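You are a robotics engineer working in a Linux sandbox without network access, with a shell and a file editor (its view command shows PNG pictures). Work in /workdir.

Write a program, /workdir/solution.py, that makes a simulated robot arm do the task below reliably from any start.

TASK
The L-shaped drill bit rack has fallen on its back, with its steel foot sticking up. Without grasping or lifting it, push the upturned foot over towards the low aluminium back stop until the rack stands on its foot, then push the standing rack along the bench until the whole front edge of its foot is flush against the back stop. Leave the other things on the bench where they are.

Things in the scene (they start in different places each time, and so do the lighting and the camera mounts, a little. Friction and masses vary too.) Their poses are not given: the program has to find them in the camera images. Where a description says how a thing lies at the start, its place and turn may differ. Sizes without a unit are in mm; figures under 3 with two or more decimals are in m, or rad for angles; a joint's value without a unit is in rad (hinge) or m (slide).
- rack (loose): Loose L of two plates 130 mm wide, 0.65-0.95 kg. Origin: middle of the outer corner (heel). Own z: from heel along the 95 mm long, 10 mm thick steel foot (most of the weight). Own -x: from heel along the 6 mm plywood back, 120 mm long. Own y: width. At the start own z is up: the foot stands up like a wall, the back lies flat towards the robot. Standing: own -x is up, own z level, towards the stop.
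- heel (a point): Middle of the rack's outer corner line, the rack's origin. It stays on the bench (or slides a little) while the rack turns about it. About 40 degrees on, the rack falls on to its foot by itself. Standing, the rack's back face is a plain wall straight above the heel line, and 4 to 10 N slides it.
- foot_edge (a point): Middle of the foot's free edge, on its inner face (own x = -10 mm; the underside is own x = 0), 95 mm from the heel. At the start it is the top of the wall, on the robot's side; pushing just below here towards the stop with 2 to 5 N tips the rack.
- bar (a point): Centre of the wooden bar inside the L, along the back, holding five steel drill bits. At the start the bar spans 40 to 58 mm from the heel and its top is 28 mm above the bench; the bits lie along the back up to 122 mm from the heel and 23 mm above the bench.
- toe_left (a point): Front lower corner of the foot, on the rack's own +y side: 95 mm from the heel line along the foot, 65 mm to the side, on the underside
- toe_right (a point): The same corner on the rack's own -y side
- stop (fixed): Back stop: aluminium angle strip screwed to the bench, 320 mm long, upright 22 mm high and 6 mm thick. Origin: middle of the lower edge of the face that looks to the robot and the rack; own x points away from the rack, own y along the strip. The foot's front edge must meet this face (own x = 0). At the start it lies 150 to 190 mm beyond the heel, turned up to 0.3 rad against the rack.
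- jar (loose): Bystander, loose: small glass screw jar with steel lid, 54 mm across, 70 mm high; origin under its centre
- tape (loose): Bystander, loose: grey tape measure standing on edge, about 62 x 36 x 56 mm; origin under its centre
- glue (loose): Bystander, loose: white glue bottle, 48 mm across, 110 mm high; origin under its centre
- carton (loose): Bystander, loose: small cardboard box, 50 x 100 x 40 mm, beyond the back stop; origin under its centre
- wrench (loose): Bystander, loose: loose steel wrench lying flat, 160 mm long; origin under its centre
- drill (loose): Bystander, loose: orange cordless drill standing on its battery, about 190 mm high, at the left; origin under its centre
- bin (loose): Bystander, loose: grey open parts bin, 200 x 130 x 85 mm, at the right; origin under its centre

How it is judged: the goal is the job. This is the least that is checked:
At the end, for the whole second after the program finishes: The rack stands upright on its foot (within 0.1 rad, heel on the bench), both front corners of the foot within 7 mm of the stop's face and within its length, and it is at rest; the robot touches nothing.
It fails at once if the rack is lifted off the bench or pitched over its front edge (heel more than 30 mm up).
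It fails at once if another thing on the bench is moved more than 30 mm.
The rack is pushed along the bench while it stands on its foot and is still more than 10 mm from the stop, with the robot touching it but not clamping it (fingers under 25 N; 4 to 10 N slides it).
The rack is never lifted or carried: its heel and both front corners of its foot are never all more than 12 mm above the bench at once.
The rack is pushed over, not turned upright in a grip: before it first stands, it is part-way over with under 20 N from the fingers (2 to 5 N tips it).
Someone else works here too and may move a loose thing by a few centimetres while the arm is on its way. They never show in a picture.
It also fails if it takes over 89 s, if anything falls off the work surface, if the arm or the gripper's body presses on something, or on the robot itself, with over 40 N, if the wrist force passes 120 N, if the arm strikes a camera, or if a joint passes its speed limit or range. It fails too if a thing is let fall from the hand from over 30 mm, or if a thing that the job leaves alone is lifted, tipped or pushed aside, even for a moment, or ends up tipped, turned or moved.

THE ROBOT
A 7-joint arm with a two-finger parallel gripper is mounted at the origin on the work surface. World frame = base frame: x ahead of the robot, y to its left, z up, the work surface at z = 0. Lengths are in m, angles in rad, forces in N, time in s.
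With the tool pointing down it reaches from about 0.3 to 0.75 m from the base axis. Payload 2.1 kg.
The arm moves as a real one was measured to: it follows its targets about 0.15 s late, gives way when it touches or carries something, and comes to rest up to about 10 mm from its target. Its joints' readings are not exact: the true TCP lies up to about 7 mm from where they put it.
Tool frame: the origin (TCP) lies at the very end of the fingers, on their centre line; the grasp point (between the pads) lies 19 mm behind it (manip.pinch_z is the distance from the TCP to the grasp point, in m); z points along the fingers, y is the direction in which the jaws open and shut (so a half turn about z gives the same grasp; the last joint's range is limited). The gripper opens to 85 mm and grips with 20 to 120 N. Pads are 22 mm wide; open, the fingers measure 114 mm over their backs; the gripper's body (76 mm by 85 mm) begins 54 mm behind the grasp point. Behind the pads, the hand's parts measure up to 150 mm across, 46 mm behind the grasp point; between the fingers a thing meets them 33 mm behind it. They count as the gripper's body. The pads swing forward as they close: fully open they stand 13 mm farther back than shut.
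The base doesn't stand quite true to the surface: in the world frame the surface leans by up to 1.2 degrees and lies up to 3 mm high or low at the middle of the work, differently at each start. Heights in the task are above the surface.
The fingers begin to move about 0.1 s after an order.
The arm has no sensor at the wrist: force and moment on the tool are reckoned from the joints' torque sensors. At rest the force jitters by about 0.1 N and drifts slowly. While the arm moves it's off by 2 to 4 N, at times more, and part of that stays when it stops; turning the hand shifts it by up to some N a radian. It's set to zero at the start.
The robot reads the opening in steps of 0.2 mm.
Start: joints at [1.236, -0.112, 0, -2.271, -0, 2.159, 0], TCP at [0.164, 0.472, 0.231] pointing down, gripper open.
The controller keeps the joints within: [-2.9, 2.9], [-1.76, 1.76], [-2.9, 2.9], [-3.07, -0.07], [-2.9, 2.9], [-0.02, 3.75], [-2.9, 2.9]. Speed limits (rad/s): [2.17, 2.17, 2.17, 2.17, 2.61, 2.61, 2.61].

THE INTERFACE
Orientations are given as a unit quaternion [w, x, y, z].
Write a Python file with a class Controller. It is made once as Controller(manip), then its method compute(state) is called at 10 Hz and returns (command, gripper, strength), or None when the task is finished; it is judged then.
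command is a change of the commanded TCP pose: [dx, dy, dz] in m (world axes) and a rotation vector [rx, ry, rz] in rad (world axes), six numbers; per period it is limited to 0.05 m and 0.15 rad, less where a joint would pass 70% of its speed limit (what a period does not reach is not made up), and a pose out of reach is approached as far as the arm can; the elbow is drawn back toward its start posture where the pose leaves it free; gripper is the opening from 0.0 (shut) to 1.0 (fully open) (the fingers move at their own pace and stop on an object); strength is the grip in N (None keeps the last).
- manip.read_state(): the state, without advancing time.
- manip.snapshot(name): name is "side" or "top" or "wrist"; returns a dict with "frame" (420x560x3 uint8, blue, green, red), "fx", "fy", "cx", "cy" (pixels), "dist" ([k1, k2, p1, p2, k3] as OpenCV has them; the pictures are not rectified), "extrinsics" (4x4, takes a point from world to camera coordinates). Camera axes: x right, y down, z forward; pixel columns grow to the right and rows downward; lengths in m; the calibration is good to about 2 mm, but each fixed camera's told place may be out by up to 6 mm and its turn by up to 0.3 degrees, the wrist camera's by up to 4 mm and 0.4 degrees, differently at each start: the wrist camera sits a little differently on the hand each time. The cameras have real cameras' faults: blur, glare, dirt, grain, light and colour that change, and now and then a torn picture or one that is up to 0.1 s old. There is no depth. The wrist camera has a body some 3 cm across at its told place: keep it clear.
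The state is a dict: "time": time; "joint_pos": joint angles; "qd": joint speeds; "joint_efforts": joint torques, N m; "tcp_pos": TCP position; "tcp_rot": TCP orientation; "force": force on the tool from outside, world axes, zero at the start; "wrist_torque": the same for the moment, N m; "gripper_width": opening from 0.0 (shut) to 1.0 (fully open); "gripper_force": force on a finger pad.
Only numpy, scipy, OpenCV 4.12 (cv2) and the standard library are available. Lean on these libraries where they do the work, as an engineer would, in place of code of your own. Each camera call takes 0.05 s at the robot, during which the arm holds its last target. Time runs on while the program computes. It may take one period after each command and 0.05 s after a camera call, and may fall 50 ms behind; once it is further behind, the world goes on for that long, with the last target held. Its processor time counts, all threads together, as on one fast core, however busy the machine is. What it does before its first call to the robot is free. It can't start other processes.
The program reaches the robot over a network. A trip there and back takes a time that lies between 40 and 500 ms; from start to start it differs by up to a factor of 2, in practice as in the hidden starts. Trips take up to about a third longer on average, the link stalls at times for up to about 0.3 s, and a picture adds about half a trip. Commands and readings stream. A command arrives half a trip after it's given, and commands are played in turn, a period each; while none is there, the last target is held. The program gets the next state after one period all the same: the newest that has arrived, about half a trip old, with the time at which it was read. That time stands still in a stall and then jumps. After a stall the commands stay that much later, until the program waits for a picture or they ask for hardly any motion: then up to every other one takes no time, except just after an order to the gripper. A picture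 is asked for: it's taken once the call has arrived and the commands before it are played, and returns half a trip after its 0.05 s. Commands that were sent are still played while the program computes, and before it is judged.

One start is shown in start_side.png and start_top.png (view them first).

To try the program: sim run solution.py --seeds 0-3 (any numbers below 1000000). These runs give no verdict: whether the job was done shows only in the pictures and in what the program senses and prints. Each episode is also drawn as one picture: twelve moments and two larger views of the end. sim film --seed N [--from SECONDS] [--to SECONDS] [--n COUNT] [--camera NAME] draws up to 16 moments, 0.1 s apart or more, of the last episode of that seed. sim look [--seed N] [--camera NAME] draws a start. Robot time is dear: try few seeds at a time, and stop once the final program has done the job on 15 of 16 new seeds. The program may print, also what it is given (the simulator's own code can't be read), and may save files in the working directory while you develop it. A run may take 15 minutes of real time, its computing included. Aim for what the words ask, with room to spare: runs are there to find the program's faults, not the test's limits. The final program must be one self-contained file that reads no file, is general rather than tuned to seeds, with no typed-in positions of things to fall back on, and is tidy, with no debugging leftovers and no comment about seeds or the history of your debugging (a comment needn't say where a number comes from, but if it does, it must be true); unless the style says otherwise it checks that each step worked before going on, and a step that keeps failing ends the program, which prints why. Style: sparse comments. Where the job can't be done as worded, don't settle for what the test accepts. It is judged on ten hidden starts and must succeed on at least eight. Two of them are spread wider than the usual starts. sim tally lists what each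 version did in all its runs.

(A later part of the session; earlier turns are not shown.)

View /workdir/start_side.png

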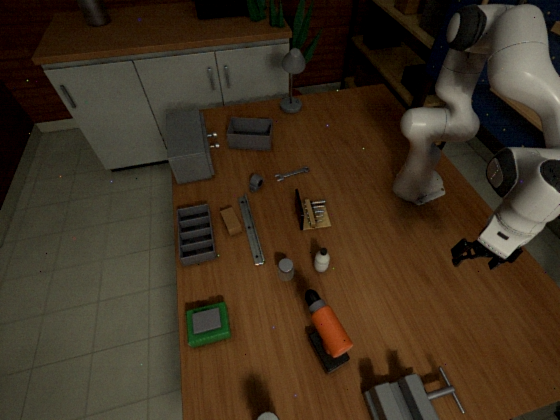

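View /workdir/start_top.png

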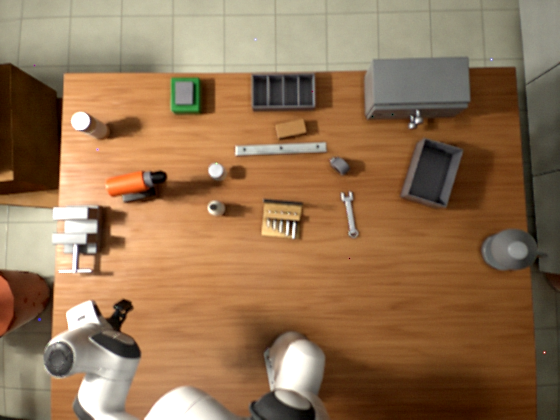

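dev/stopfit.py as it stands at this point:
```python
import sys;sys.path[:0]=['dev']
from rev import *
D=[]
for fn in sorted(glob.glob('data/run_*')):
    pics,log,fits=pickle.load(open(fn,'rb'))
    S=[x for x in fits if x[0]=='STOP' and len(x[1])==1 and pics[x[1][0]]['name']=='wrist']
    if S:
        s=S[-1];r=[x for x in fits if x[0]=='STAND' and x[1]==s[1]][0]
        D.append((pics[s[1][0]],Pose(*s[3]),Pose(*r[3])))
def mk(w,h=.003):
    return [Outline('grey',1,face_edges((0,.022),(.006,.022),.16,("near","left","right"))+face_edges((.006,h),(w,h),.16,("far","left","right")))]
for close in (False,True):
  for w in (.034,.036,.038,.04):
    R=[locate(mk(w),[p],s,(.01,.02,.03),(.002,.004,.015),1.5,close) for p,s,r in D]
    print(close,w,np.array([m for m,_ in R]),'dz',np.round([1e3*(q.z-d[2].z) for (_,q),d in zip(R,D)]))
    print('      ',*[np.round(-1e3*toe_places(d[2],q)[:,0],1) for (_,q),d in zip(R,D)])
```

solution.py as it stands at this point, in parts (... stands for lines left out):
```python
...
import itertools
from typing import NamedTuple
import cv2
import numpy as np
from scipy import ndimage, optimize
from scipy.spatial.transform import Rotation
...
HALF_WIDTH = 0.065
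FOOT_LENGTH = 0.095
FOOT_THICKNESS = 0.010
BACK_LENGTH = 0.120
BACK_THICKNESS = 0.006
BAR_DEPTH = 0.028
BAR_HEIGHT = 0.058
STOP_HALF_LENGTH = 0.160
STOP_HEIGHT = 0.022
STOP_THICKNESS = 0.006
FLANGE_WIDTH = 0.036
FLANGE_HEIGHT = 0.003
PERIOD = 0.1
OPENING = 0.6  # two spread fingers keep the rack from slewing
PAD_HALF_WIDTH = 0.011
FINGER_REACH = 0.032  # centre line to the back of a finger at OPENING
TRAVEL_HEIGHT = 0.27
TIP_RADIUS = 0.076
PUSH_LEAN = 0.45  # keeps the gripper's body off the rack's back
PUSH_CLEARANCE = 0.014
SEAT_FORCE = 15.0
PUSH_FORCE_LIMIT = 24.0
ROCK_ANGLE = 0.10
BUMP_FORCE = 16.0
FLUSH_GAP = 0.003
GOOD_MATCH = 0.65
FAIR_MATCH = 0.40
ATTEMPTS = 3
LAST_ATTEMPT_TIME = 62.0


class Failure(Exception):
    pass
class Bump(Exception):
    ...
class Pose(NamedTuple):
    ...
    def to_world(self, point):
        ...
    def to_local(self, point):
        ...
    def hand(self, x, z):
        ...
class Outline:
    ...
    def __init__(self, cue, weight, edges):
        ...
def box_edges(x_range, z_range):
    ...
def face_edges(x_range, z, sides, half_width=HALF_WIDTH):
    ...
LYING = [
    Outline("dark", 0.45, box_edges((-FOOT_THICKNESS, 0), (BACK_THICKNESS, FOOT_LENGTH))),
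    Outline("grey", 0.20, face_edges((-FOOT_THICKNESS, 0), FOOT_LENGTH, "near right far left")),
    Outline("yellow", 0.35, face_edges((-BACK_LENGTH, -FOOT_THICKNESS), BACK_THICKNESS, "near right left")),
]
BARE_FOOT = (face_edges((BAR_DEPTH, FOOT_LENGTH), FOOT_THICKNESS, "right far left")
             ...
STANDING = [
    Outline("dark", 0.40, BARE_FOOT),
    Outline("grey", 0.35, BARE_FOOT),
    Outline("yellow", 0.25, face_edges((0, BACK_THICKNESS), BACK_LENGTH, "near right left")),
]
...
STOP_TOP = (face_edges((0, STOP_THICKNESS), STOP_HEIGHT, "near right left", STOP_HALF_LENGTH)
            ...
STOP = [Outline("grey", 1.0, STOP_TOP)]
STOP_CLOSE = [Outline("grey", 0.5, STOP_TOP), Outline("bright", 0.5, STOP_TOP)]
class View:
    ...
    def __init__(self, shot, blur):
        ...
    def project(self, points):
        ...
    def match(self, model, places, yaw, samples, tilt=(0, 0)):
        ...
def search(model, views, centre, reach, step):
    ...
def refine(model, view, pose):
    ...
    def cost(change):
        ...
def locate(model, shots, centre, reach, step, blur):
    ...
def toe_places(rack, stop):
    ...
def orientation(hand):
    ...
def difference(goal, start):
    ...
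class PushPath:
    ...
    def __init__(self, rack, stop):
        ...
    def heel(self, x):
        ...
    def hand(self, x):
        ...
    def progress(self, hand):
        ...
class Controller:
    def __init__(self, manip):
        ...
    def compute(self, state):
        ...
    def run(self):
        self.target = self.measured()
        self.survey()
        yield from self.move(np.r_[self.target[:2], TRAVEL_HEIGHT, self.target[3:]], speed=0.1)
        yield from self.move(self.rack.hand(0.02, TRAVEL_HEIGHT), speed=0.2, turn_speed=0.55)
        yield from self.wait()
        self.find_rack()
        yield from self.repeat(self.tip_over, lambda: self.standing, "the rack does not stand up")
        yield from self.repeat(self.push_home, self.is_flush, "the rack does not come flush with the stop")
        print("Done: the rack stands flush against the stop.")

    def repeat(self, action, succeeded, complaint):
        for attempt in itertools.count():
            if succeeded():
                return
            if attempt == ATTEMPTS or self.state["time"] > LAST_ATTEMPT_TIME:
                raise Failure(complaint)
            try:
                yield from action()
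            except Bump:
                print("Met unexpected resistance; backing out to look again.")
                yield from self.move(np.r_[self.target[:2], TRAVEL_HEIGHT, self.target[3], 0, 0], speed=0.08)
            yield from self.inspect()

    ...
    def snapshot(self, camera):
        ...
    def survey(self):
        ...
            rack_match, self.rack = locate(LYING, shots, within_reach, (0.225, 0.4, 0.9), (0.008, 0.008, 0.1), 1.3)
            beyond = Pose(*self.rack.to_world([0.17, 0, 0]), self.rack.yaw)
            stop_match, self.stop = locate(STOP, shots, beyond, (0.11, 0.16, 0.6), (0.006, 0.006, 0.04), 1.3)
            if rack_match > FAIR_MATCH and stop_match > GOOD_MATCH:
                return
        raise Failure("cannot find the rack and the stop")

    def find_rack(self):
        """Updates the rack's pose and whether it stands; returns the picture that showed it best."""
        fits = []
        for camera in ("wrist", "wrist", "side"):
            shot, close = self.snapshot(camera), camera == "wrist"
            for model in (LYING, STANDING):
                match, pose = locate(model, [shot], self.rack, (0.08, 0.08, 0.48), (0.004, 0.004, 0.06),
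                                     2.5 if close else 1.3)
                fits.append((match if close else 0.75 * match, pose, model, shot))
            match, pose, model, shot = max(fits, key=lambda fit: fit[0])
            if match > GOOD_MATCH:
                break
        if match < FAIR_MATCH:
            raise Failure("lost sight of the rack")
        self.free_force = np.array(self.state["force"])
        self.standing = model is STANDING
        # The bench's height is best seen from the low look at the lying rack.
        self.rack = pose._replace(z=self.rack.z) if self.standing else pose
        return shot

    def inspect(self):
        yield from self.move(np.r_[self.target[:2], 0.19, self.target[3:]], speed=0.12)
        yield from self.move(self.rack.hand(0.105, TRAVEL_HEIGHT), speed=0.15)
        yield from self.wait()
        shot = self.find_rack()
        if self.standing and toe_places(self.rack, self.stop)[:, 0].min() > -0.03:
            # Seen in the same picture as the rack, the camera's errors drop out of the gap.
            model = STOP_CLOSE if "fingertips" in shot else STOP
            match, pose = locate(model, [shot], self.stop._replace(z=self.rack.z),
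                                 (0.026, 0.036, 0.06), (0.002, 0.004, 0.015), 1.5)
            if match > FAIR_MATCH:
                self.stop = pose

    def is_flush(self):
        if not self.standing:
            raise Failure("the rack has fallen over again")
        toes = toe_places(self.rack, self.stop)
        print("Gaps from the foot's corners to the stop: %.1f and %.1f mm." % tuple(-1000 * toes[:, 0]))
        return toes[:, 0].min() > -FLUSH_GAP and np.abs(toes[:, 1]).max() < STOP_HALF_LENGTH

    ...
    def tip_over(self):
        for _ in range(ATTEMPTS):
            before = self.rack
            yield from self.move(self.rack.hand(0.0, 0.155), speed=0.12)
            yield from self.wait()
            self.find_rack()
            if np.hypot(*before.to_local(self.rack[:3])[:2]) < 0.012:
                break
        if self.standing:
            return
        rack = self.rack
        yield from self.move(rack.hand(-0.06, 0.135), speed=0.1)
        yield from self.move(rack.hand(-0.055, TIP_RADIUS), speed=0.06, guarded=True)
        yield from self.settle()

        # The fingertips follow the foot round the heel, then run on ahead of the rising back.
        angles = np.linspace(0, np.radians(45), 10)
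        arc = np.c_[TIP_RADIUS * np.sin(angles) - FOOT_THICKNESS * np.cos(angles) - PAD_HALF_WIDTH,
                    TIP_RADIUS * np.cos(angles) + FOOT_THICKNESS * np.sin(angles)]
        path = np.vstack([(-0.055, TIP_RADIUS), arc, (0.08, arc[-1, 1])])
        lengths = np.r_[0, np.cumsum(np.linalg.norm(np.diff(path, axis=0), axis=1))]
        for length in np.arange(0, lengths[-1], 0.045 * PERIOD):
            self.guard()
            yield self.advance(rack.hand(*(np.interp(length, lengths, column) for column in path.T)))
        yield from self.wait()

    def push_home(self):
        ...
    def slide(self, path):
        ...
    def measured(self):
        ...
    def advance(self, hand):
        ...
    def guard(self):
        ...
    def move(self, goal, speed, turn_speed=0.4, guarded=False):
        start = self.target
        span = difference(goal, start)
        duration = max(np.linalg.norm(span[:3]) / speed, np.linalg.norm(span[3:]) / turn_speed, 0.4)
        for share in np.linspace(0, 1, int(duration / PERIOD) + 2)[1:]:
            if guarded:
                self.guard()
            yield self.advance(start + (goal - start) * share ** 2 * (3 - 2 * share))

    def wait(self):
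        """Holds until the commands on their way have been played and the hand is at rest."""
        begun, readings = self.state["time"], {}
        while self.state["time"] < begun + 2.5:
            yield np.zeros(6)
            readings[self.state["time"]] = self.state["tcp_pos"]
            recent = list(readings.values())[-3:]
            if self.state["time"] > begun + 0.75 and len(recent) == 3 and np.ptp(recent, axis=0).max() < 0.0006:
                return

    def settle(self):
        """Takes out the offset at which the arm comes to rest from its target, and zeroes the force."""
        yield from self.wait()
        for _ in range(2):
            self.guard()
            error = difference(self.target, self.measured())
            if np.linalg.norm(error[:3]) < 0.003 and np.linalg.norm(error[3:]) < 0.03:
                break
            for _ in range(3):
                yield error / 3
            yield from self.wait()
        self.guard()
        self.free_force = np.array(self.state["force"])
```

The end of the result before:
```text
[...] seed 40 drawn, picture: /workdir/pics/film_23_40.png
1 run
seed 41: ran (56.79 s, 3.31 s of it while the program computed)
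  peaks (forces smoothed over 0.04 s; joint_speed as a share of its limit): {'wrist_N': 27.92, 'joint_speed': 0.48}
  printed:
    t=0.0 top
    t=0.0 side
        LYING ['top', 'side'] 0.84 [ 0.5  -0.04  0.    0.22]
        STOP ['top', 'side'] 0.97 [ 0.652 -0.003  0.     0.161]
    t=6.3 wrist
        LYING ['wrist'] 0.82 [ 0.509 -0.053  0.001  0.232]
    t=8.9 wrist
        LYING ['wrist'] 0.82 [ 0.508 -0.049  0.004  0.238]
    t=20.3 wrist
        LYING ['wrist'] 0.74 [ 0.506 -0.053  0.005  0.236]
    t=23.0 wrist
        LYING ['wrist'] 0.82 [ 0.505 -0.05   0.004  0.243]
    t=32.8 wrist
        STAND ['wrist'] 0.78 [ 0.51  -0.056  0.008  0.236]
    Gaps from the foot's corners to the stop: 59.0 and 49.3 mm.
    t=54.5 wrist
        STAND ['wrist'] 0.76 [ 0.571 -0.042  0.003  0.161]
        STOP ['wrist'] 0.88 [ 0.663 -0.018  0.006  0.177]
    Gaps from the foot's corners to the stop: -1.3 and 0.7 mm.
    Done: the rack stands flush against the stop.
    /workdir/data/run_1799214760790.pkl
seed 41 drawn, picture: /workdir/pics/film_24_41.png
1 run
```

```bash
cd /workdir; python3 dev/rev.py data/run_1799214695786.pkl 3 | awk '$1>10 && $1<15.5' | cut -c1-140
```

View /tmp/a.png

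```text
10.1 tip_over/tip_over/mo [ 0.482  0.06   0.121 -0.285 -0.021 -0.013] [ -9  -2  39  12 -21 -13] [-1.2 -0.6  1.4] 0.0 [ 0.22  0.04 -0.09 -2.4
10.4 tip_over/tip_over/se [ 0.485  0.059  0.093 -0.29  -0.022 -0.012] [ -6  -2  17   8 -22 -12] [-5.4 -6.8 27.6] 15.4 [ 0.21  0.1  -0.09 -2.
10.7 tip_over/tip_over/se [ 0.487  0.058  0.093 -0.294 -0.018 -0.006] [ -4  -3  17   3 -18  -6] [-2.8 -3.  14.9] 7.8 [ 0.2   0.11 -0.08 -2.4
11.0 tip_over/tip_over/se [ 0.488  0.058  0.093 -0.295 -0.016 -0.005] [ -3  -3  17   2 -16  -5] [-2.6 -3.3 15. ] 7.9 [ 0.2   0.11 -0.07 -2.4
11.3 tip_over/tip_over/se [ 0.488  0.058  0.093 -0.295 -0.016 -0.005] [ -3  -3  17   2 -16  -5] [-2.7 -3.2 14.9] 8.0 [ 0.19  0.11 -0.07 -2.4
11.6 tip_over/tip_over/se [ 0.49   0.058  0.093 -0.297 -0.013  0.   ] [ -2  -4  17   1 -13   0] [-4.1 -3.9 22. ] 11.7 [ 0.18  0.11 -0.06 -2.
11.9 tip_over/tip_over/se [ 0.5    0.055  0.092 -0.302  0.001  0.032] [ 9 -7 16 -4  1 32] [-0.5 -7.1 30.1] 15.1 [ 0.17  0.12 -0.06 -2.41 -0.
12.2 tip_over/tip_over/se [ 0.502  0.054  0.092 -0.303  0.004  0.038] [11 -8 16 -6  4 38] [-1.  -8.4 29.5] 14.8 [ 0.16  0.12 -0.05 -2.41 -0.
12.5 move                 [ 0.502  0.054  0.092 -0.303  0.005  0.038] [11 -8  8 -6  5 38] [-0.7 -8.6 29.7] 14.9 [ 0.16  0.12 -0.05 -2.41 -0.
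12.8 move                 [ 0.502  0.054  0.092 -0.304  0.005  0.038] [ 11  -8 -12  -6   5  38] [-0.8 -8.6 27.4] 13.8 [ 0.16  0.12 -0.05 -2.
13.1 move                 [ 0.503  0.054  0.093 -0.304  0.006  0.039] [ 12  -7 -41  -6   6  39] [-1.8 -7.9 15.2] 8.0 [ 0.16  0.12 -0.04 -2.4
13.4 move                 [ 0.498  0.062  0.097 -0.295  0.006  0.023] [  7   1 -70   3   6  23] [ 1.4 -0.6 -0.7] 0.0 [ 0.15  0.11 -0.03 -2.4
13.7 move                 [ 0.502  0.064  0.13  -0.293  0.01   0.026] [ 11   3 -71   4  10  26] [-0.2 -1.  -0.3] 0.0 [ 0.15  0.05 -0.03 -2.3
14.0 move                 [ 0.501  0.065  0.166 -0.293  0.011  0.026] [  9   3 -67   4  11  26] [ 0.5 -1.4 -0.5] 0.0 [ 0.15 -0.02 -0.03 -2.3
14.3 move                 [ 0.5    0.065  0.199 -0.293  0.012  0.025] [  9   3 -58   4  12  25] [ 0.7 -1.  -0.7] 0.0 [ 0.15 -0.08 -0.03 -2.3
14.6 move                 [ 0.5    0.065  0.226 -0.293  0.013  0.024] [  9   3 -43   4  13  24] [-0.5 -0.7 -0.7] 0.0 [ 0.15 -0.11 -0.03 -2.2
14.9 inspect/move         [ 0.5    0.065  0.244 -0.293  0.013  0.022] [  8   3 -10   4  13  22] [ 0.1 -1.1 -0.2] 0.0 [ 0.15 -0.13 -0.03 -2.2
15.2 inspect/move         [ 0.498  0.064  0.247 -0.294  0.011  0.019] [ 7  3 41  4 11 19] [ 1.5 -0.9  1.4] 0.0 [ 0.15 -0.14 -0.02 -2.26 -0.
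```

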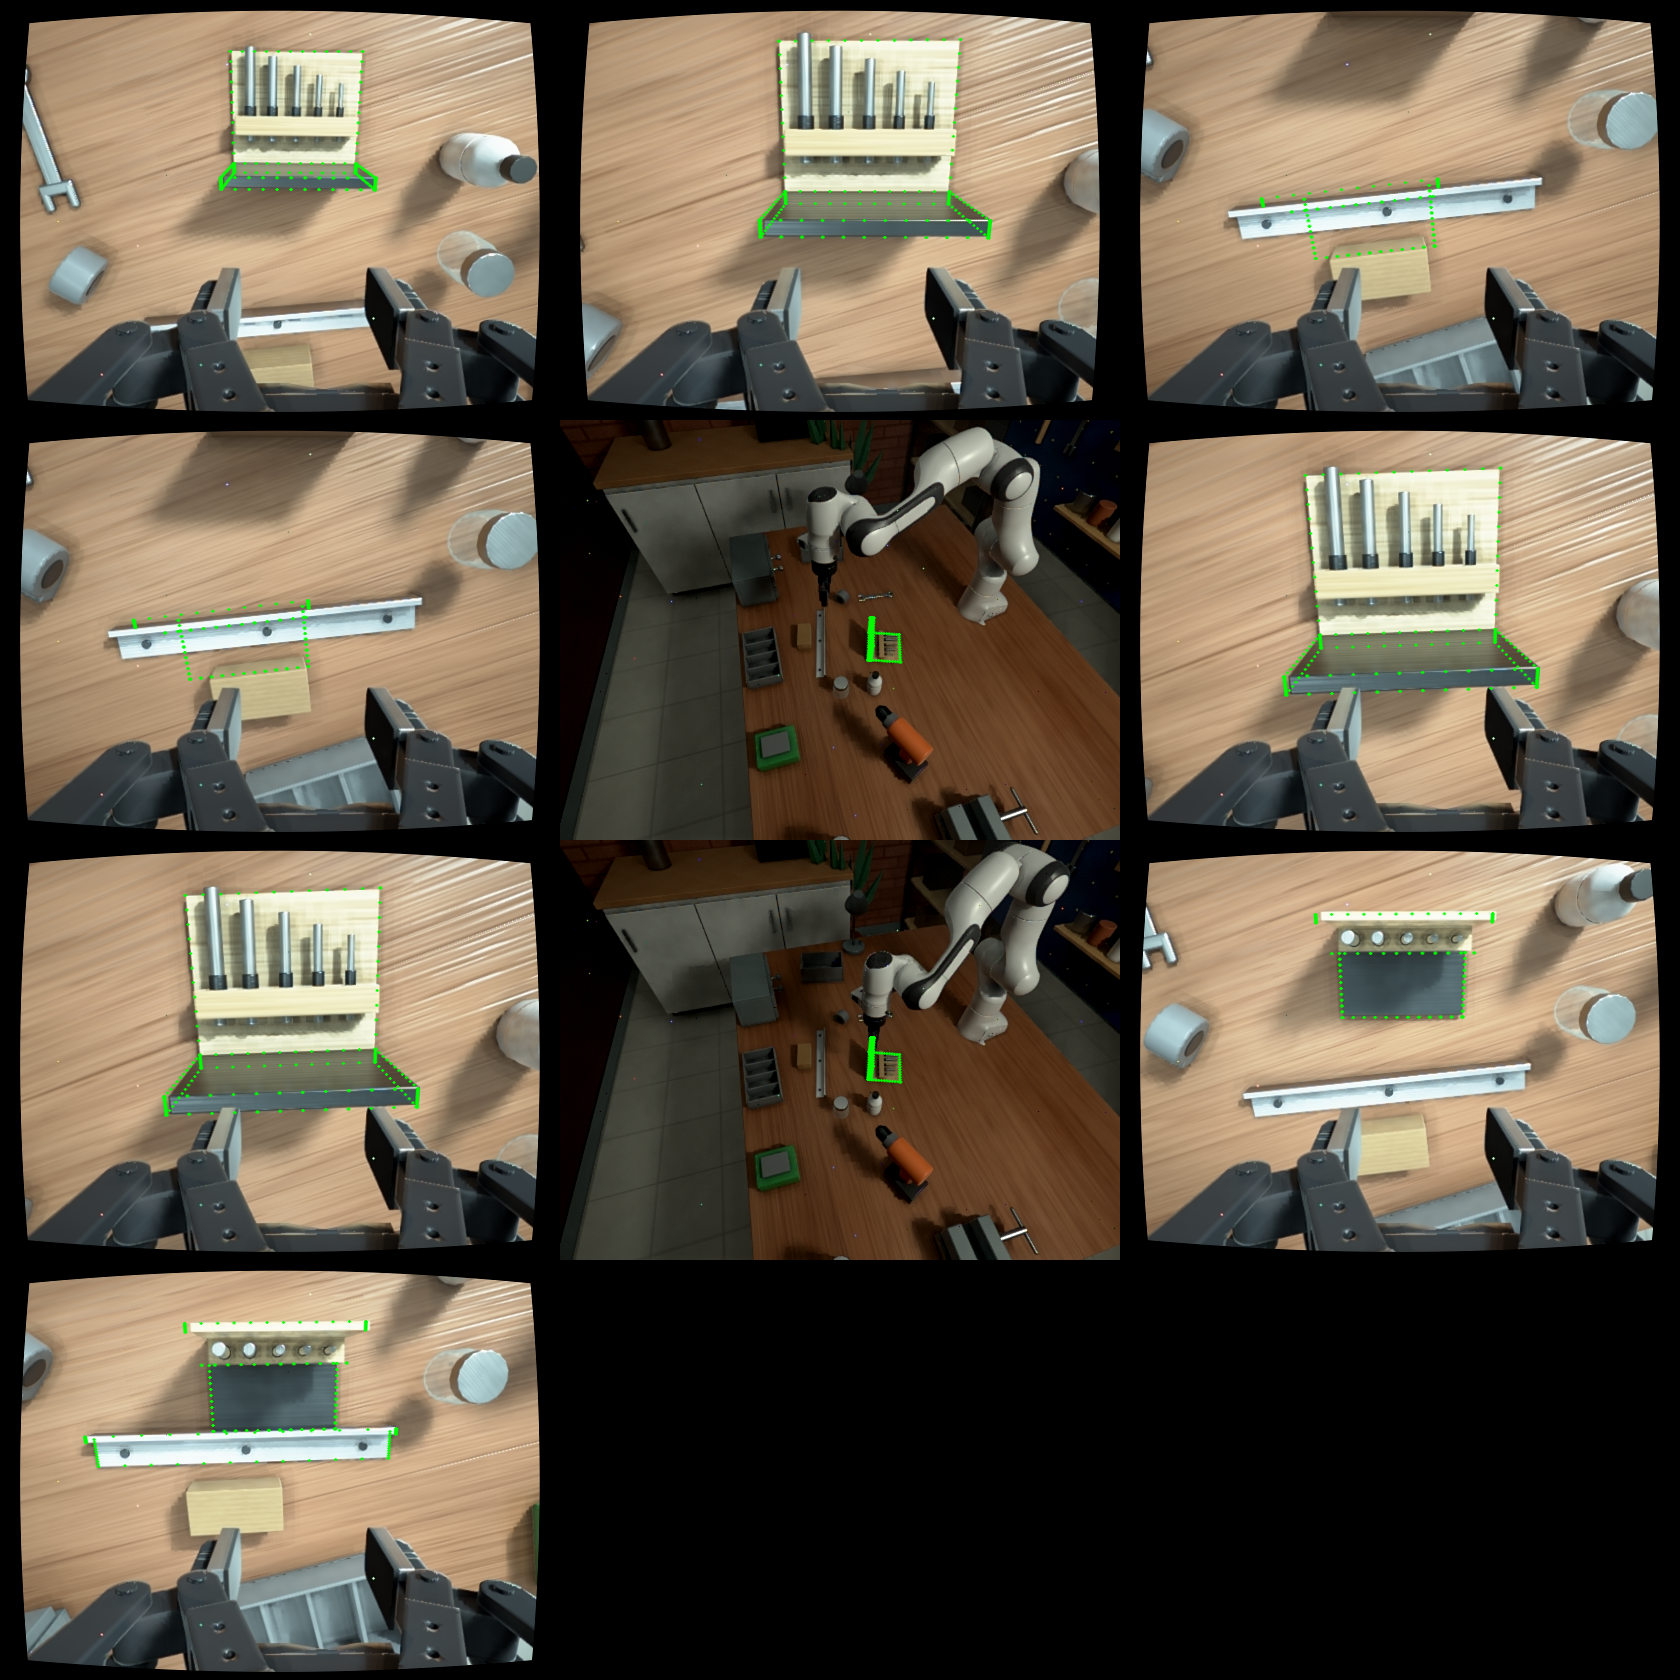

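```bash
cd /workdir; python3 - <<'E'
s=open('solution.py').read()
def rep(a,b):
    global s
    assert s.count(a)==1,a
    s=s.replace(a,b)
a=s.index("    def find_rack");b=s.index("    def is_flush")
s=s[:a]+'''    def find_rack(self):
        """Updates the rack's pose and whether it stands; returns the picture that showed it."""
        for camera, needed in (("wrist", GOOD_MATCH), ("wrist", FAIR_MATCH), ("side", FAIR_MATCH),
                               ("wrist", FAIR_MATCH), ("side", FAIR_MATCH)):
            shot, blur = self.snapshot(camera), 2.5 if camera == "wrist" else 1.3
            lying, standing = (locate(model, [shot], self.rack, (0.08, 0.08, 0.48), (0.004, 0.004, 0.06), blur)
                               for model in (LYING, STANDING))
            match, pose = max(lying, standing)
            if match > needed:
                self.standing = standing > lying
                # The bench's height is best seen in the low look at the lying rack.
                self.rack = pose._replace(z=self.rack.z) if self.standing else pose
                self.free_force = np.array(self.state["force"])
                return shot
        raise Failure("lost sight of the rack")

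    def inspect(self):
        """Looks down on the rack from where its expected attitude shows best."""
        yield from self.move(np.r_[self.target[:2], max(self.target[2], 0.19), self.target[3], 0, 0], speed=0.12)
        yield from self.move(self.rack.hand(0.105 if self.standing else 0.02, TRAVEL_HEIGHT),
                             speed=0.18, turn_speed=0.55)
        yield from self.wait()
        shot = self.find_rack()
        if self.standing and toe_places(self.rack, self.stop)[:, 0].min() > -0.03:
            # Seen in the same picture as the rack, the camera's errors drop out of the gap.
            model = STOP_CLOSE if "fingertips" in shot else STOP
            match, pose = locate(model, [shot], self.stop._replace(z=self.rack.z),
                                 (0.026, 0.036, 0.06), (0.002, 0.004, 0.015), 1.5)
            if match > FAIR_MATCH:
                self.stop = pose

'''+s[b:]
rep('''        yield from self.move(np.r_[self.target[:2], TRAVEL_HEIGHT, self.target[3:]], speed=0.1)
        yield from self.move(self.rack.hand(0.02, TRAVEL_HEIGHT), speed=0.2, turn_speed=0.55)
        yield from self.wait()
        self.find_rack()
''','''        yield from self.move(np.r_[self.target[:2], TRAVEL_HEIGHT, self.target[3:]], speed=0.1)
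        yield from self.inspect()
''')
rep('''                yield from self.move(np.r_[self.target[:2], TRAVEL_HEIGHT, self.target[3], 0, 0], speed=0.08)
''','')
rep("FAIR_MATCH = 0.40","FAIR_MATCH = 0.48")
rep("BUMP_FORCE = 16.0","BUMP_FORCE = 14.0")
rep("self.rack.hand(0.0, 0.155)","self.rack.hand(0.008, 0.18)")
rep('''            self.guard()
            yield self.advance(rack.hand(*(np.interp(length, lengths, column) for column in path.T)))
        yield from self.wait()
''','''            self.guard()
            yield self.advance(rack.hand(*(np.interp(length, lengths, column) for column in path.T)))
        yield from self.wait()
        self.standing = True  # expected; the next look decides
''')
rep("    def wait(self):","    def wait(self, guarded=False):")
rep('''            yield np.zeros(6)
''','''            yield np.zeros(6)
            if guarded:
                self.guard()
''')
a=s.index("    def settle")
s=s[:a]+'''    def settle(self):
        """Takes out the offset at which the arm comes to rest from its target, and zeroes the force."""
        yield from self.wait(guarded=True)
        for _ in range(2):
            error = difference(self.target, self.measured())
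            if np.linalg.norm(error[:3]) < 0.003 and np.linalg.norm(error[3:]) < 0.03:
                break
            yield from [error / 3] * 3
            yield from self.wait(guarded=True)
        self.free_force = np.array(self.state["force"])
'''
open('solution.py','w').write(s)
E
python3 - <<'E'
import pickle,glob
T=[];F=[]
for fn in sorted(glob.glob('data/run_*'))[1:]:
    pics,log,fits=pickle.load(open(fn,'rb'))
    for p in pics[2:]:
        x=sorted(f[2] for f in fits if f[1]==[p['id']] and f[0]!='STOP');T.append(round(x[1],2));F.append(round(x[0],2))
print(sorted(T)[:14],sorted(F)[-6:])
E
cat solution.py; awk 'length>120' solution.py
```

```text
[0.31, 0.31, 0.55, 0.57, 0.57, 0.57, 0.62, 0.65, 0.66, 0.67, 0.69, 0.7, 0.71, 0.72] [0.37, 0.38, 0.39, 0.4, 0.4, 0.4]
"""Tip the fallen drill bit rack on to its foot, then push it flush against the back stop."""
import itertools
from typing import NamedTuple

import cv2
import numpy as np
from scipy import ndimage, optimize
from scipy.spatial.transform import Rotation

cv2.setNumThreads(1)

HALF_WIDTH = 0.065
FOOT_LENGTH = 0.095
FOOT_THICKNESS = 0.010
BACK_LENGTH = 0.120
BACK_THICKNESS = 0.006
BAR_DEPTH = 0.028
BAR_HEIGHT = 0.058
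STOP_HALF_LENGTH = 0.160
STOP_HEIGHT = 0.022
STOP_THICKNESS = 0.006
FLANGE_WIDTH = 0.036
FLANGE_HEIGHT = 0.003

PERIOD = 0.1
OPENING = 0.6  # two spread fingers keep the rack from slewing
PAD_HALF_WIDTH = 0.011
FINGER_REACH = 0.032  # centre line to the back of a finger at OPENING
TRAVEL_HEIGHT = 0.27
TIP_RADIUS = 0.076
PUSH_LEAN = 0.45  # keeps the gripper's body off the rack's back
PUSH_CLEARANCE = 0.014
SEAT_FORCE = 15.0
PUSH_FORCE_LIMIT = 24.0
ROCK_ANGLE = 0.10
BUMP_FORCE = 14.0
FLUSH_GAP = 0.003
GOOD_MATCH = 0.65
FAIR_MATCH = 0.48
ATTEMPTS = 3
LAST_ATTEMPT_TIME = 62.0


class Failure(Exception):
    pass


class Bump(Exception):
    pass


class Pose(NamedTuple):
    """A frame on the bench: x towards the stop, z up. The rack's origin is its heel."""
    x: float
    y: float
    z: float
    yaw: float

    def to_world(self, point):
        return np.array(self[:3]) + Rotation.from_euler("z", self.yaw).apply(point)

    def to_local(self, point):
        return Rotation.from_euler("z", -self.yaw).apply(np.subtract(point, self[:3]))

    def hand(self, x, z):
        """Upright hand pose on this frame's centre line."""
        return np.r_[self.to_world([x, 0, z]), self.yaw, 0, 0]


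# Vision: outlines of the parts are projected into the pictures and matched to colour edges.

class Outline:
    """Edges of a part that shows more of a colour cue than its surroundings."""

    def __init__(self, cue, weight, edges):
        self.cue, self.weight = cue, weight
        self.start, self.end, self.face_a, self.face_b = np.array(edges, np.float32).transpose(1, 0, 2)


def box_edges(x_range, z_range):
    """Edges of a box as wide as the rack, as (start, end, face normal, face normal)."""
    low, high = np.transpose([x_range, (-HALF_WIDTH, HALF_WIDTH), z_range])
    centre, half = (low + high) / 2, (high - low) / 2
    edges = []
    for a, b in itertools.combinations([*np.eye(3), *-np.eye(3)], 2):
        middle, along = centre + (a + b) * half, np.cross(a, b) * half
        if along.any():
            edges.append((middle - along, middle + along, a, b))
    return edges


def face_edges(x_range, z, sides, half_width=HALF_WIDTH):
    """The named edges of a level face, in the same form."""
    near, far = x_range
    corners = [(near, half_width, z), (near, -half_width, z), (far, -half_width, z), (far, half_width, z)]
    return [(corners[i], corners[(i + 1) % 4], (0, 0, 1), (0, 0, -1))
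            for i, side in enumerate(("near", "right", "far", "left")) if side in sides.split()]


LYING = [
    Outline("dark", 0.45, box_edges((-FOOT_THICKNESS, 0), (BACK_THICKNESS, FOOT_LENGTH))),
    Outline("grey", 0.20, face_edges((-FOOT_THICKNESS, 0), FOOT_LENGTH, "near right far left")),
    Outline("yellow", 0.35, face_edges((-BACK_LENGTH, -FOOT_THICKNESS), BACK_THICKNESS, "near right left")),
]
BARE_FOOT = (face_edges((BAR_DEPTH, FOOT_LENGTH), FOOT_THICKNESS, "right far left")
             + face_edges((BAR_DEPTH, FOOT_LENGTH), BAR_HEIGHT, "near"))
STANDING = [
    Outline("dark", 0.40, BARE_FOOT),
    Outline("grey", 0.35, BARE_FOOT),
    Outline("yellow", 0.25, face_edges((0, BACK_THICKNESS), BACK_LENGTH, "near right left")),
]
# The stop's upright face mirrors the bench, so only what faces up is matched.
STOP_TOP = (face_edges((0, STOP_THICKNESS), STOP_HEIGHT, "near right left", STOP_HALF_LENGTH)
            + face_edges((STOP_THICKNESS, FLANGE_WIDTH), FLANGE_HEIGHT, "right far left", STOP_HALF_LENGTH))
STOP = [Outline("grey", 1.0, STOP_TOP)]
STOP_CLOSE = [Outline("grey", 0.5, STOP_TOP), Outline("bright", 0.5, STOP_TOP)]


class View:
    """A rectified picture, reduced to the saturating gradients of its colour cues."""

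    def __init__(self, shot, blur):
        matrix = np.array([[shot["fx"], 0, shot["cx"]], [0, shot["fy"], shot["cy"]], [0, 0, 1]])
        extrinsics = np.array(shot["extrinsics"])
        self.projection = (matrix @ extrinsics[:3]).astype(np.float32)
        self.eye = np.linalg.inv(extrinsics)[:3, 3].astype(np.float32)
        maps = cv2.initUndistortRectifyMap(matrix, np.array(shot["dist"]), None, matrix,
                                           shot["frame"].shape[1::-1], cv2.CV_32FC1)
        image = cv2.remap(shot["frame"], *maps, cv2.INTER_LINEAR, borderMode=cv2.BORDER_REPLICATE)
        self.close = "fingertips" in shot
        if self.close:
            image = image[:int(self.project(shot["fingertips"])[1])]
        blue, green, red = cv2.split(cv2.GaussianBlur(image.astype(np.float32), (0, 0), blur))
        total = blue + green + red + 20
        cues = {"dark": -np.sqrt(total), "grey": (blue - red) / total, "yellow": (green - red) / total}
        self.gradients = {}
        for name, cue in cues.items():
            gradient = np.dstack([cv2.Sobel(cue, -1, 1, 0), cv2.Sobel(cue, -1, 0, 1)])
            size = np.linalg.norm(gradient, axis=2, keepdims=True)
            texture = 2 * np.percentile(size, 75) + 1e-4
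            self.gradients[name] = gradient / np.hypot(size, texture)
        self.gradients["bright"] = -self.gradients["dark"]

    def project(self, points):
        pixels = points @ self.projection[:, :3].T + self.projection[:, 3]
        return pixels[..., :2] / pixels[..., 2:]

    def match(self, model, places, yaw, samples, tilt=(0, 0)):
        """How well the model's silhouette lies on edges, from -1 to 1, for each of the places."""
        turn = Rotation.from_euler("ZXY", [yaw, *tilt]).as_matrix().T.astype(np.float32)
        places = np.asarray(places, np.float32)[:, None]
        along = (np.arange(samples, dtype=np.float32) + 0.5) / samples
        total = 0
        for part in model:
            start, end = places + part.start @ turn, places + part.end @ turn
            facing_a, facing_b = (np.einsum("mek,ek->me", self.eye - start, face @ turn) > 0
                                  for face in (part.face_a, part.face_b))
            winding = facing_a.astype(np.float32) - facing_b  # zero off the silhouette
            first = self.project(start)
            run = self.project(end) - first
            u, v = (first[..., k, None] + run[..., k, None] * along for k in (0, 1))
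            gradient = cv2.remap(self.gradients[part.cue], u.reshape(len(places), -1),
                                 v.reshape(len(places), -1), cv2.INTER_LINEAR)
            gradient = np.einsum("mesk->mek", gradient.reshape(*u.shape, 2)) / samples
            inward = gradient[..., 0] * run[..., 1] - gradient[..., 1] * run[..., 0]
            length = np.hypot(run[..., 0], run[..., 1]) * np.abs(winding)
            total = total + part.weight * (winding * inward).sum(1) / length.sum(1)
        return total


def search(model, views, centre, reach, step):
    """Best pose on a grid over (x, y, yaw). The views may disagree by a grid step."""
    xs, ys, yaws = (middle + np.arange(-span, span + size / 2, size)
                    for middle, span, size in zip((centre.x, centre.y, centre.yaw), reach, step))
    places = np.stack(np.meshgrid(xs, ys, centre.z, indexing="ij"), -1).reshape(-1, 3)
    total = 0
    for view in views:
        scores = np.reshape([view.match(model, places, yaw, 8) for yaw in yaws], (len(yaws), len(xs), len(ys)))
        total = total + scores + ndimage.maximum_filter(scores, (1, 3, 3))
    k, i, j = np.unravel_index(np.argmax(total), total.shape)
    return Pose(xs[i], ys[j], centre.z, yaws[k])


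def refine(model, view, pose):
    """Returns (match, pose) at the nearest optimum. From close by, height and tilt are fitted too."""
    scale = np.array([0.002, 0.002, 0.004 * view.close, 0.02, 0.015 * view.close, 0.015 * view.close])
    stiffness = np.array([0, 0, 0.003, 0, 0.003, 0.003])
    start = np.r_[pose, 0, 0]

    def cost(change):
        trial = start + change * scale
        return stiffness @ change ** 2 - view.match(model, [trial[:3]], trial[3], 30, trial[4:])[0]

    simplex = np.vstack([np.zeros(6), np.eye(6)])
    best = optimize.minimize(cost, simplex[0], method="Nelder-Mead",
                             options={"initial_simplex": simplex, "xatol": 0.05, "fatol": 1e-3, "maxfev": 500})
    return -float(best.fun), Pose(*(start + best.x * scale)[:4].tolist())


def locate(model, shots, centre, reach, step, blur):
    """Returns (match, pose) from the picture that shows the model best."""
    views = [View(shot, blur) for shot in shots]
    rough = search(model, views, centre, reach, step)
    return max(refine(model, View(shot, 1.0), refine(model, view, rough)[1]) for shot, view in zip(shots, views))


def toe_places(rack, stop):
    """The front corners of the standing rack's foot in the stop's frame."""
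    return stop.to_local(rack.to_world([[FOOT_LENGTH, side * HALF_WIDTH, 0] for side in (1, -1)]))


# Motion: a hand pose is (x, y, z, yaw, roll, lean), with the wrist camera on the robot's side.

def orientation(hand):
    yaw, roll, lean = hand[3:]
    return Rotation.from_euler("ZXY", [yaw, roll, -lean]) * Rotation.from_euler("x", np.pi)


def difference(goal, start):
    return np.r_[goal[:3] - start[:3], (orientation(goal) * orientation(start).inv()).as_rotvec()]


class PushPath:
    """Hand poses that take the standing rack to the stop, by the heel's x in the stop's frame."""

    def __init__(self, rack, stop):
        self.stop = stop._replace(z=rack.z)
        x, y, _ = self.stop.to_local(rack[:3])
        room = STOP_HALF_LENGTH - HALF_WIDTH - 0.025
        self.start = x - 0.03
        self.forward = np.array([np.cos(stop.yaw), np.sin(stop.yaw), 0])
        self.xs = [min(x, -FOOT_LENGTH - 0.01), -FOOT_LENGTH - 0.005]
        self.ys = [y, np.clip(y, -room, room)]
        self.yaws = [rack.yaw, stop.yaw]
        # Leaning within the arm's plane would line the hand up with the forearm (a singularity) and
        # run joint 6 into its limit, so the hand is rolled until it leans well out of that plane.
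        skews = np.array(self.yaws) - np.arctan2(rack.y, rack.x)
        side = np.copysign(1, skews.sum())
        self.rolls = side * np.clip(np.tan(PUSH_LEAN) * np.tan(0.7 - side * skews), 0, 0.36)
        self.height = (PUSH_CLEARANCE + PAD_HALF_WIDTH * np.sin(PUSH_LEAN)
                       + FINGER_REACH * np.abs(self.rolls).max())

    def heel(self, x):
        return Pose(*self.stop.to_world([x, np.interp(x, self.xs, self.ys), 0]), np.interp(x, self.xs, self.yaws))

    def hand(self, x):
        upright = self.heel(x).hand(-PAD_HALF_WIDTH * np.cos(PUSH_LEAN), self.height)
        return np.r_[upright[:4], np.interp(x, self.xs, self.rolls), PUSH_LEAN]

    def progress(self, hand):
        return self.stop.to_local(hand[:3])[0] + PAD_HALF_WIDTH * np.cos(PUSH_LEAN)


class Controller:
    def __init__(self, manip):
        self.manip = manip
        self.state = self.target = self.free_force = None
        self.rack = self.stop = None
        self.standing = False
        self.steps = self.run()

    def compute(self, state):
        self.state = state
        try:
            return next(self.steps).tolist(), OPENING, None
        except StopIteration:
            return None
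        except Failure as reason:
            print(f"Giving up: {reason}")
            return None

    def run(self):
        self.target = self.measured()
        self.survey()
        yield from self.move(np.r_[self.target[:2], TRAVEL_HEIGHT, self.target[3:]], speed=0.1)
        yield from self.inspect()
        yield from self.repeat(self.tip_over, lambda: self.standing, "the rack does not stand up")
        yield from self.repeat(self.push_home, self.is_flush, "the rack does not come flush with the stop")
        print("Done: the rack stands flush against the stop.")

    def repeat(self, action, succeeded, complaint):
        for attempt in itertools.count():
            if succeeded():
                return
            if attempt == ATTEMPTS or self.state["time"] > LAST_ATTEMPT_TIME:
                raise Failure(complaint)
            try:
                yield from action()
            except Bump:
                print("Met unexpected resistance; backing out to look again.")
            yield from self.inspect()

    # Looking

    def snapshot(self, camera):
        shot = dict(self.manip.snapshot(camera))
        if camera == "wrist":
            hand = self.measured()
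            shot["fingertips"] = hand[:3] + orientation(hand).apply([-PAD_HALF_WIDTH - 0.002, 0, 0])
        return shot

    def survey(self):
        """Finds the rack anywhere within reach ahead of the robot, and the stop beyond it."""
        within_reach = Pose(0.525, 0, 0, 0)
        for _ in range(ATTEMPTS):
            shots = [self.snapshot("top"), self.snapshot("side")]
            rack_match, self.rack = locate(LYING, shots, within_reach, (0.225, 0.4, 0.9), (0.008, 0.008, 0.1), 1.3)
            beyond = Pose(*self.rack.to_world([0.17, 0, 0]), self.rack.yaw)
            stop_match, self.stop = locate(STOP, shots, beyond, (0.11, 0.16, 0.6), (0.006, 0.006, 0.04), 1.3)
            if rack_match > FAIR_MATCH and stop_match > GOOD_MATCH:
                return
        raise Failure("cannot find the rack and the stop")

    def find_rack(self):
        """Updates the rack's pose and whether it stands; returns the picture that showed it."""
        for camera, needed in (("wrist", GOOD_MATCH), ("wrist", FAIR_MATCH), ("side", FAIR_MATCH),
                               ("wrist", FAIR_MATCH), ("side", FAIR_MATCH)):
            shot, blur = self.snapshot(camera), 2.5 if camera == "wrist" else 1.3
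            lying, standing = (locate(model, [shot], self.rack, (0.08, 0.08, 0.48), (0.004, 0.004, 0.06), blur)
                               for model in (LYING, STANDING))
            match, pose = max(lying, standing)
            if match > needed:
                self.standing = standing > lying
                # The bench's height is best seen in the low look at the lying rack.
                self.rack = pose._replace(z=self.rack.z) if self.standing else pose
                self.free_force = np.array(self.state["force"])
                return shot
        raise Failure("lost sight of the rack")

    def inspect(self):
        """Looks down on the rack from where its expected attitude shows best."""
        yield from self.move(np.r_[self.target[:2], max(self.target[2], 0.19), self.target[3], 0, 0], speed=0.12)
        yield from self.move(self.rack.hand(0.105 if self.standing else 0.02, TRAVEL_HEIGHT),
                             speed=0.18, turn_speed=0.55)
        yield from self.wait()
        shot = self.find_rack()
        if self.standing and toe_places(self.rack, self.stop)[:, 0].min() > -0.03:
            # Seen in the same picture as the rack, the camera's errors drop out of the gap.
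            model = STOP_CLOSE if "fingertips" in shot else STOP
            match, pose = locate(model, [shot], self.stop._replace(z=self.rack.z),
                                 (0.026, 0.036, 0.06), (0.002, 0.004, 0.015), 1.5)
            if match > FAIR_MATCH:
                self.stop = pose

    def is_flush(self):
        if not self.standing:
            raise Failure("the rack has fallen over again")
        toes = toe_places(self.rack, self.stop)
        print("Gaps from the foot's corners to the stop: %.1f and %.1f mm." % tuple(-1000 * toes[:, 0]))
        return toes[:, 0].min() > -FLUSH_GAP and np.abs(toes[:, 1]).max() < STOP_HALF_LENGTH

    # The two pushes

    def tip_over(self):
        for _ in range(ATTEMPTS):
            before = self.rack
            yield from self.move(self.rack.hand(0.008, 0.18), speed=0.12)
            yield from self.wait()
            self.find_rack()
            if np.hypot(*before.to_local(self.rack[:3])[:2]) < 0.012:
                break
        if self.standing:
            return
        rack = self.rack
        yield from self.move(rack.hand(-0.06, 0.135), speed=0.1)
        yield from self.move(rack.hand(-0.055, TIP_RADIUS), speed=0.06, guarded=True)
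        yield from self.settle()

        # The fingertips follow the foot round the heel, then run on ahead of the rising back.
        angles = np.linspace(0, np.radians(45), 10)
        arc = np.c_[TIP_RADIUS * np.sin(angles) - FOOT_THICKNESS * np.cos(angles) - PAD_HALF_WIDTH,
                    TIP_RADIUS * np.cos(angles) + FOOT_THICKNESS * np.sin(angles)]
        path = np.vstack([(-0.055, TIP_RADIUS), arc, (0.08, arc[-1, 1])])
        lengths = np.r_[0, np.cumsum(np.linalg.norm(np.diff(path, axis=0), axis=1))]
        for length in np.arange(0, lengths[-1], 0.045 * PERIOD):
            self.guard()
            yield self.advance(rack.hand(*(np.interp(length, lengths, column) for column in path.T)))
        yield from self.wait()
        self.standing = True  # expected; the next look decides

    def push_home(self):
        path = PushPath(self.rack, self.stop)
        yield from self.move(self.rack.hand(-0.075, 0.18), speed=0.15)
        yield from self.move(self.rack.hand(-0.075, 0.055), speed=0.09, guarded=True)
        yield from self.move(path.hand(path.start), speed=0.05, turn_speed=0.22, guarded=True)
        yield from self.settle()
        yield from self.slide(path)

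        # Friction can wedge the rack slightly askew; pressing with each finger in turn squares it.
        pressed = self.target - np.r_[0.005 * path.forward, 0, 0, 0]
        for angle in (ROCK_ANGLE, -ROCK_ANGLE, 0):
            yield from self.move(pressed + (0, 0, 0, angle, 0, 0), speed=0.02, turn_speed=0.15)

        reached = path.progress(self.measured())
        self.rack = path.heel(reached)
        back_off = path.forward * (reached - 0.025 - path.progress(self.target)) + (0, 0, 0.008)
        yield from self.move(self.target + np.r_[back_off, 0, 0, 0], speed=0.05)
        yield from self.move(self.rack.hand(-0.075, 0.06), speed=0.05, turn_speed=0.25)

    def slide(self, path):
        """Pushes along the path until the rack goes no farther."""
        x, track = path.start, {}
        while True:
            hand, fresh = self.measured(), self.state["time"] not in track
            reached = track[self.state["time"]] = path.progress(hand)
            stalled = np.ptp(list(track.values())[-4:]) < 0.0015
            resistance = (self.free_force - self.state["force"]) @ path.forward
            if resistance > (SEAT_FORCE if stalled else PUSH_FORCE_LIMIT):
                return
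            if reached > 0.025 - FOOT_LENGTH or x > reached + 0.06:
                return
            x += PERIOD * (0.025 if reached < -FOOT_LENGTH - 0.03 else 0.012)
            command = self.advance(path.hand(x))
            if fresh:  # the arm gives way under load: steer it back on track
                command += 0.07 * difference(path.hand(reached), hand)
            yield command

    # Moving

    def measured(self):
        turn = Rotation.from_quat(self.state["tcp_rot"], scalar_first=True) * Rotation.from_euler("x", -np.pi)
        return np.r_[self.state["tcp_pos"], turn.as_euler("ZXY") * (1, 1, -1)]

    def advance(self, hand):
        command, self.target = difference(hand, self.target), hand
        return command

    def guard(self):
        if np.linalg.norm(self.state["force"] - self.free_force) > BUMP_FORCE:
            raise Bump

    def move(self, goal, speed, turn_speed=0.4, guarded=False):
        start = self.target
        span = difference(goal, start)
        duration = max(np.linalg.norm(span[:3]) / speed, np.linalg.norm(span[3:]) / turn_speed, 0.4)
        for share in np.linspace(0, 1, int(duration / PERIOD) + 2)[1:]:
            if guarded:
                self.guard()
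            yield self.advance(start + (goal - start) * share ** 2 * (3 - 2 * share))

    def wait(self, guarded=False):
        """Holds until the commands on their way have been played and the hand is at rest."""
        begun, readings = self.state["time"], {}
        while self.state["time"] < begun + 2.5:
            yield np.zeros(6)
            if guarded:
                self.guard()
            readings[self.state["time"]] = self.state["tcp_pos"]
            recent = list(readings.values())[-3:]
            if self.state["time"] > begun + 0.75 and len(recent) == 3 and np.ptp(recent, axis=0).max() < 0.0006:
                return

    def settle(self):
        """Takes out the offset at which the arm comes to rest from its target, and zeroes the force."""
        yield from self.wait(guarded=True)
        for _ in range(2):
            error = difference(self.target, self.measured())
            if np.linalg.norm(error[:3]) < 0.003 and np.linalg.norm(error[3:]) < 0.03:
                break
            yield from [error / 3] * 3
            yield from self.wait(guarded=True)
        self.free_force = np.array(self.state["force"])
```

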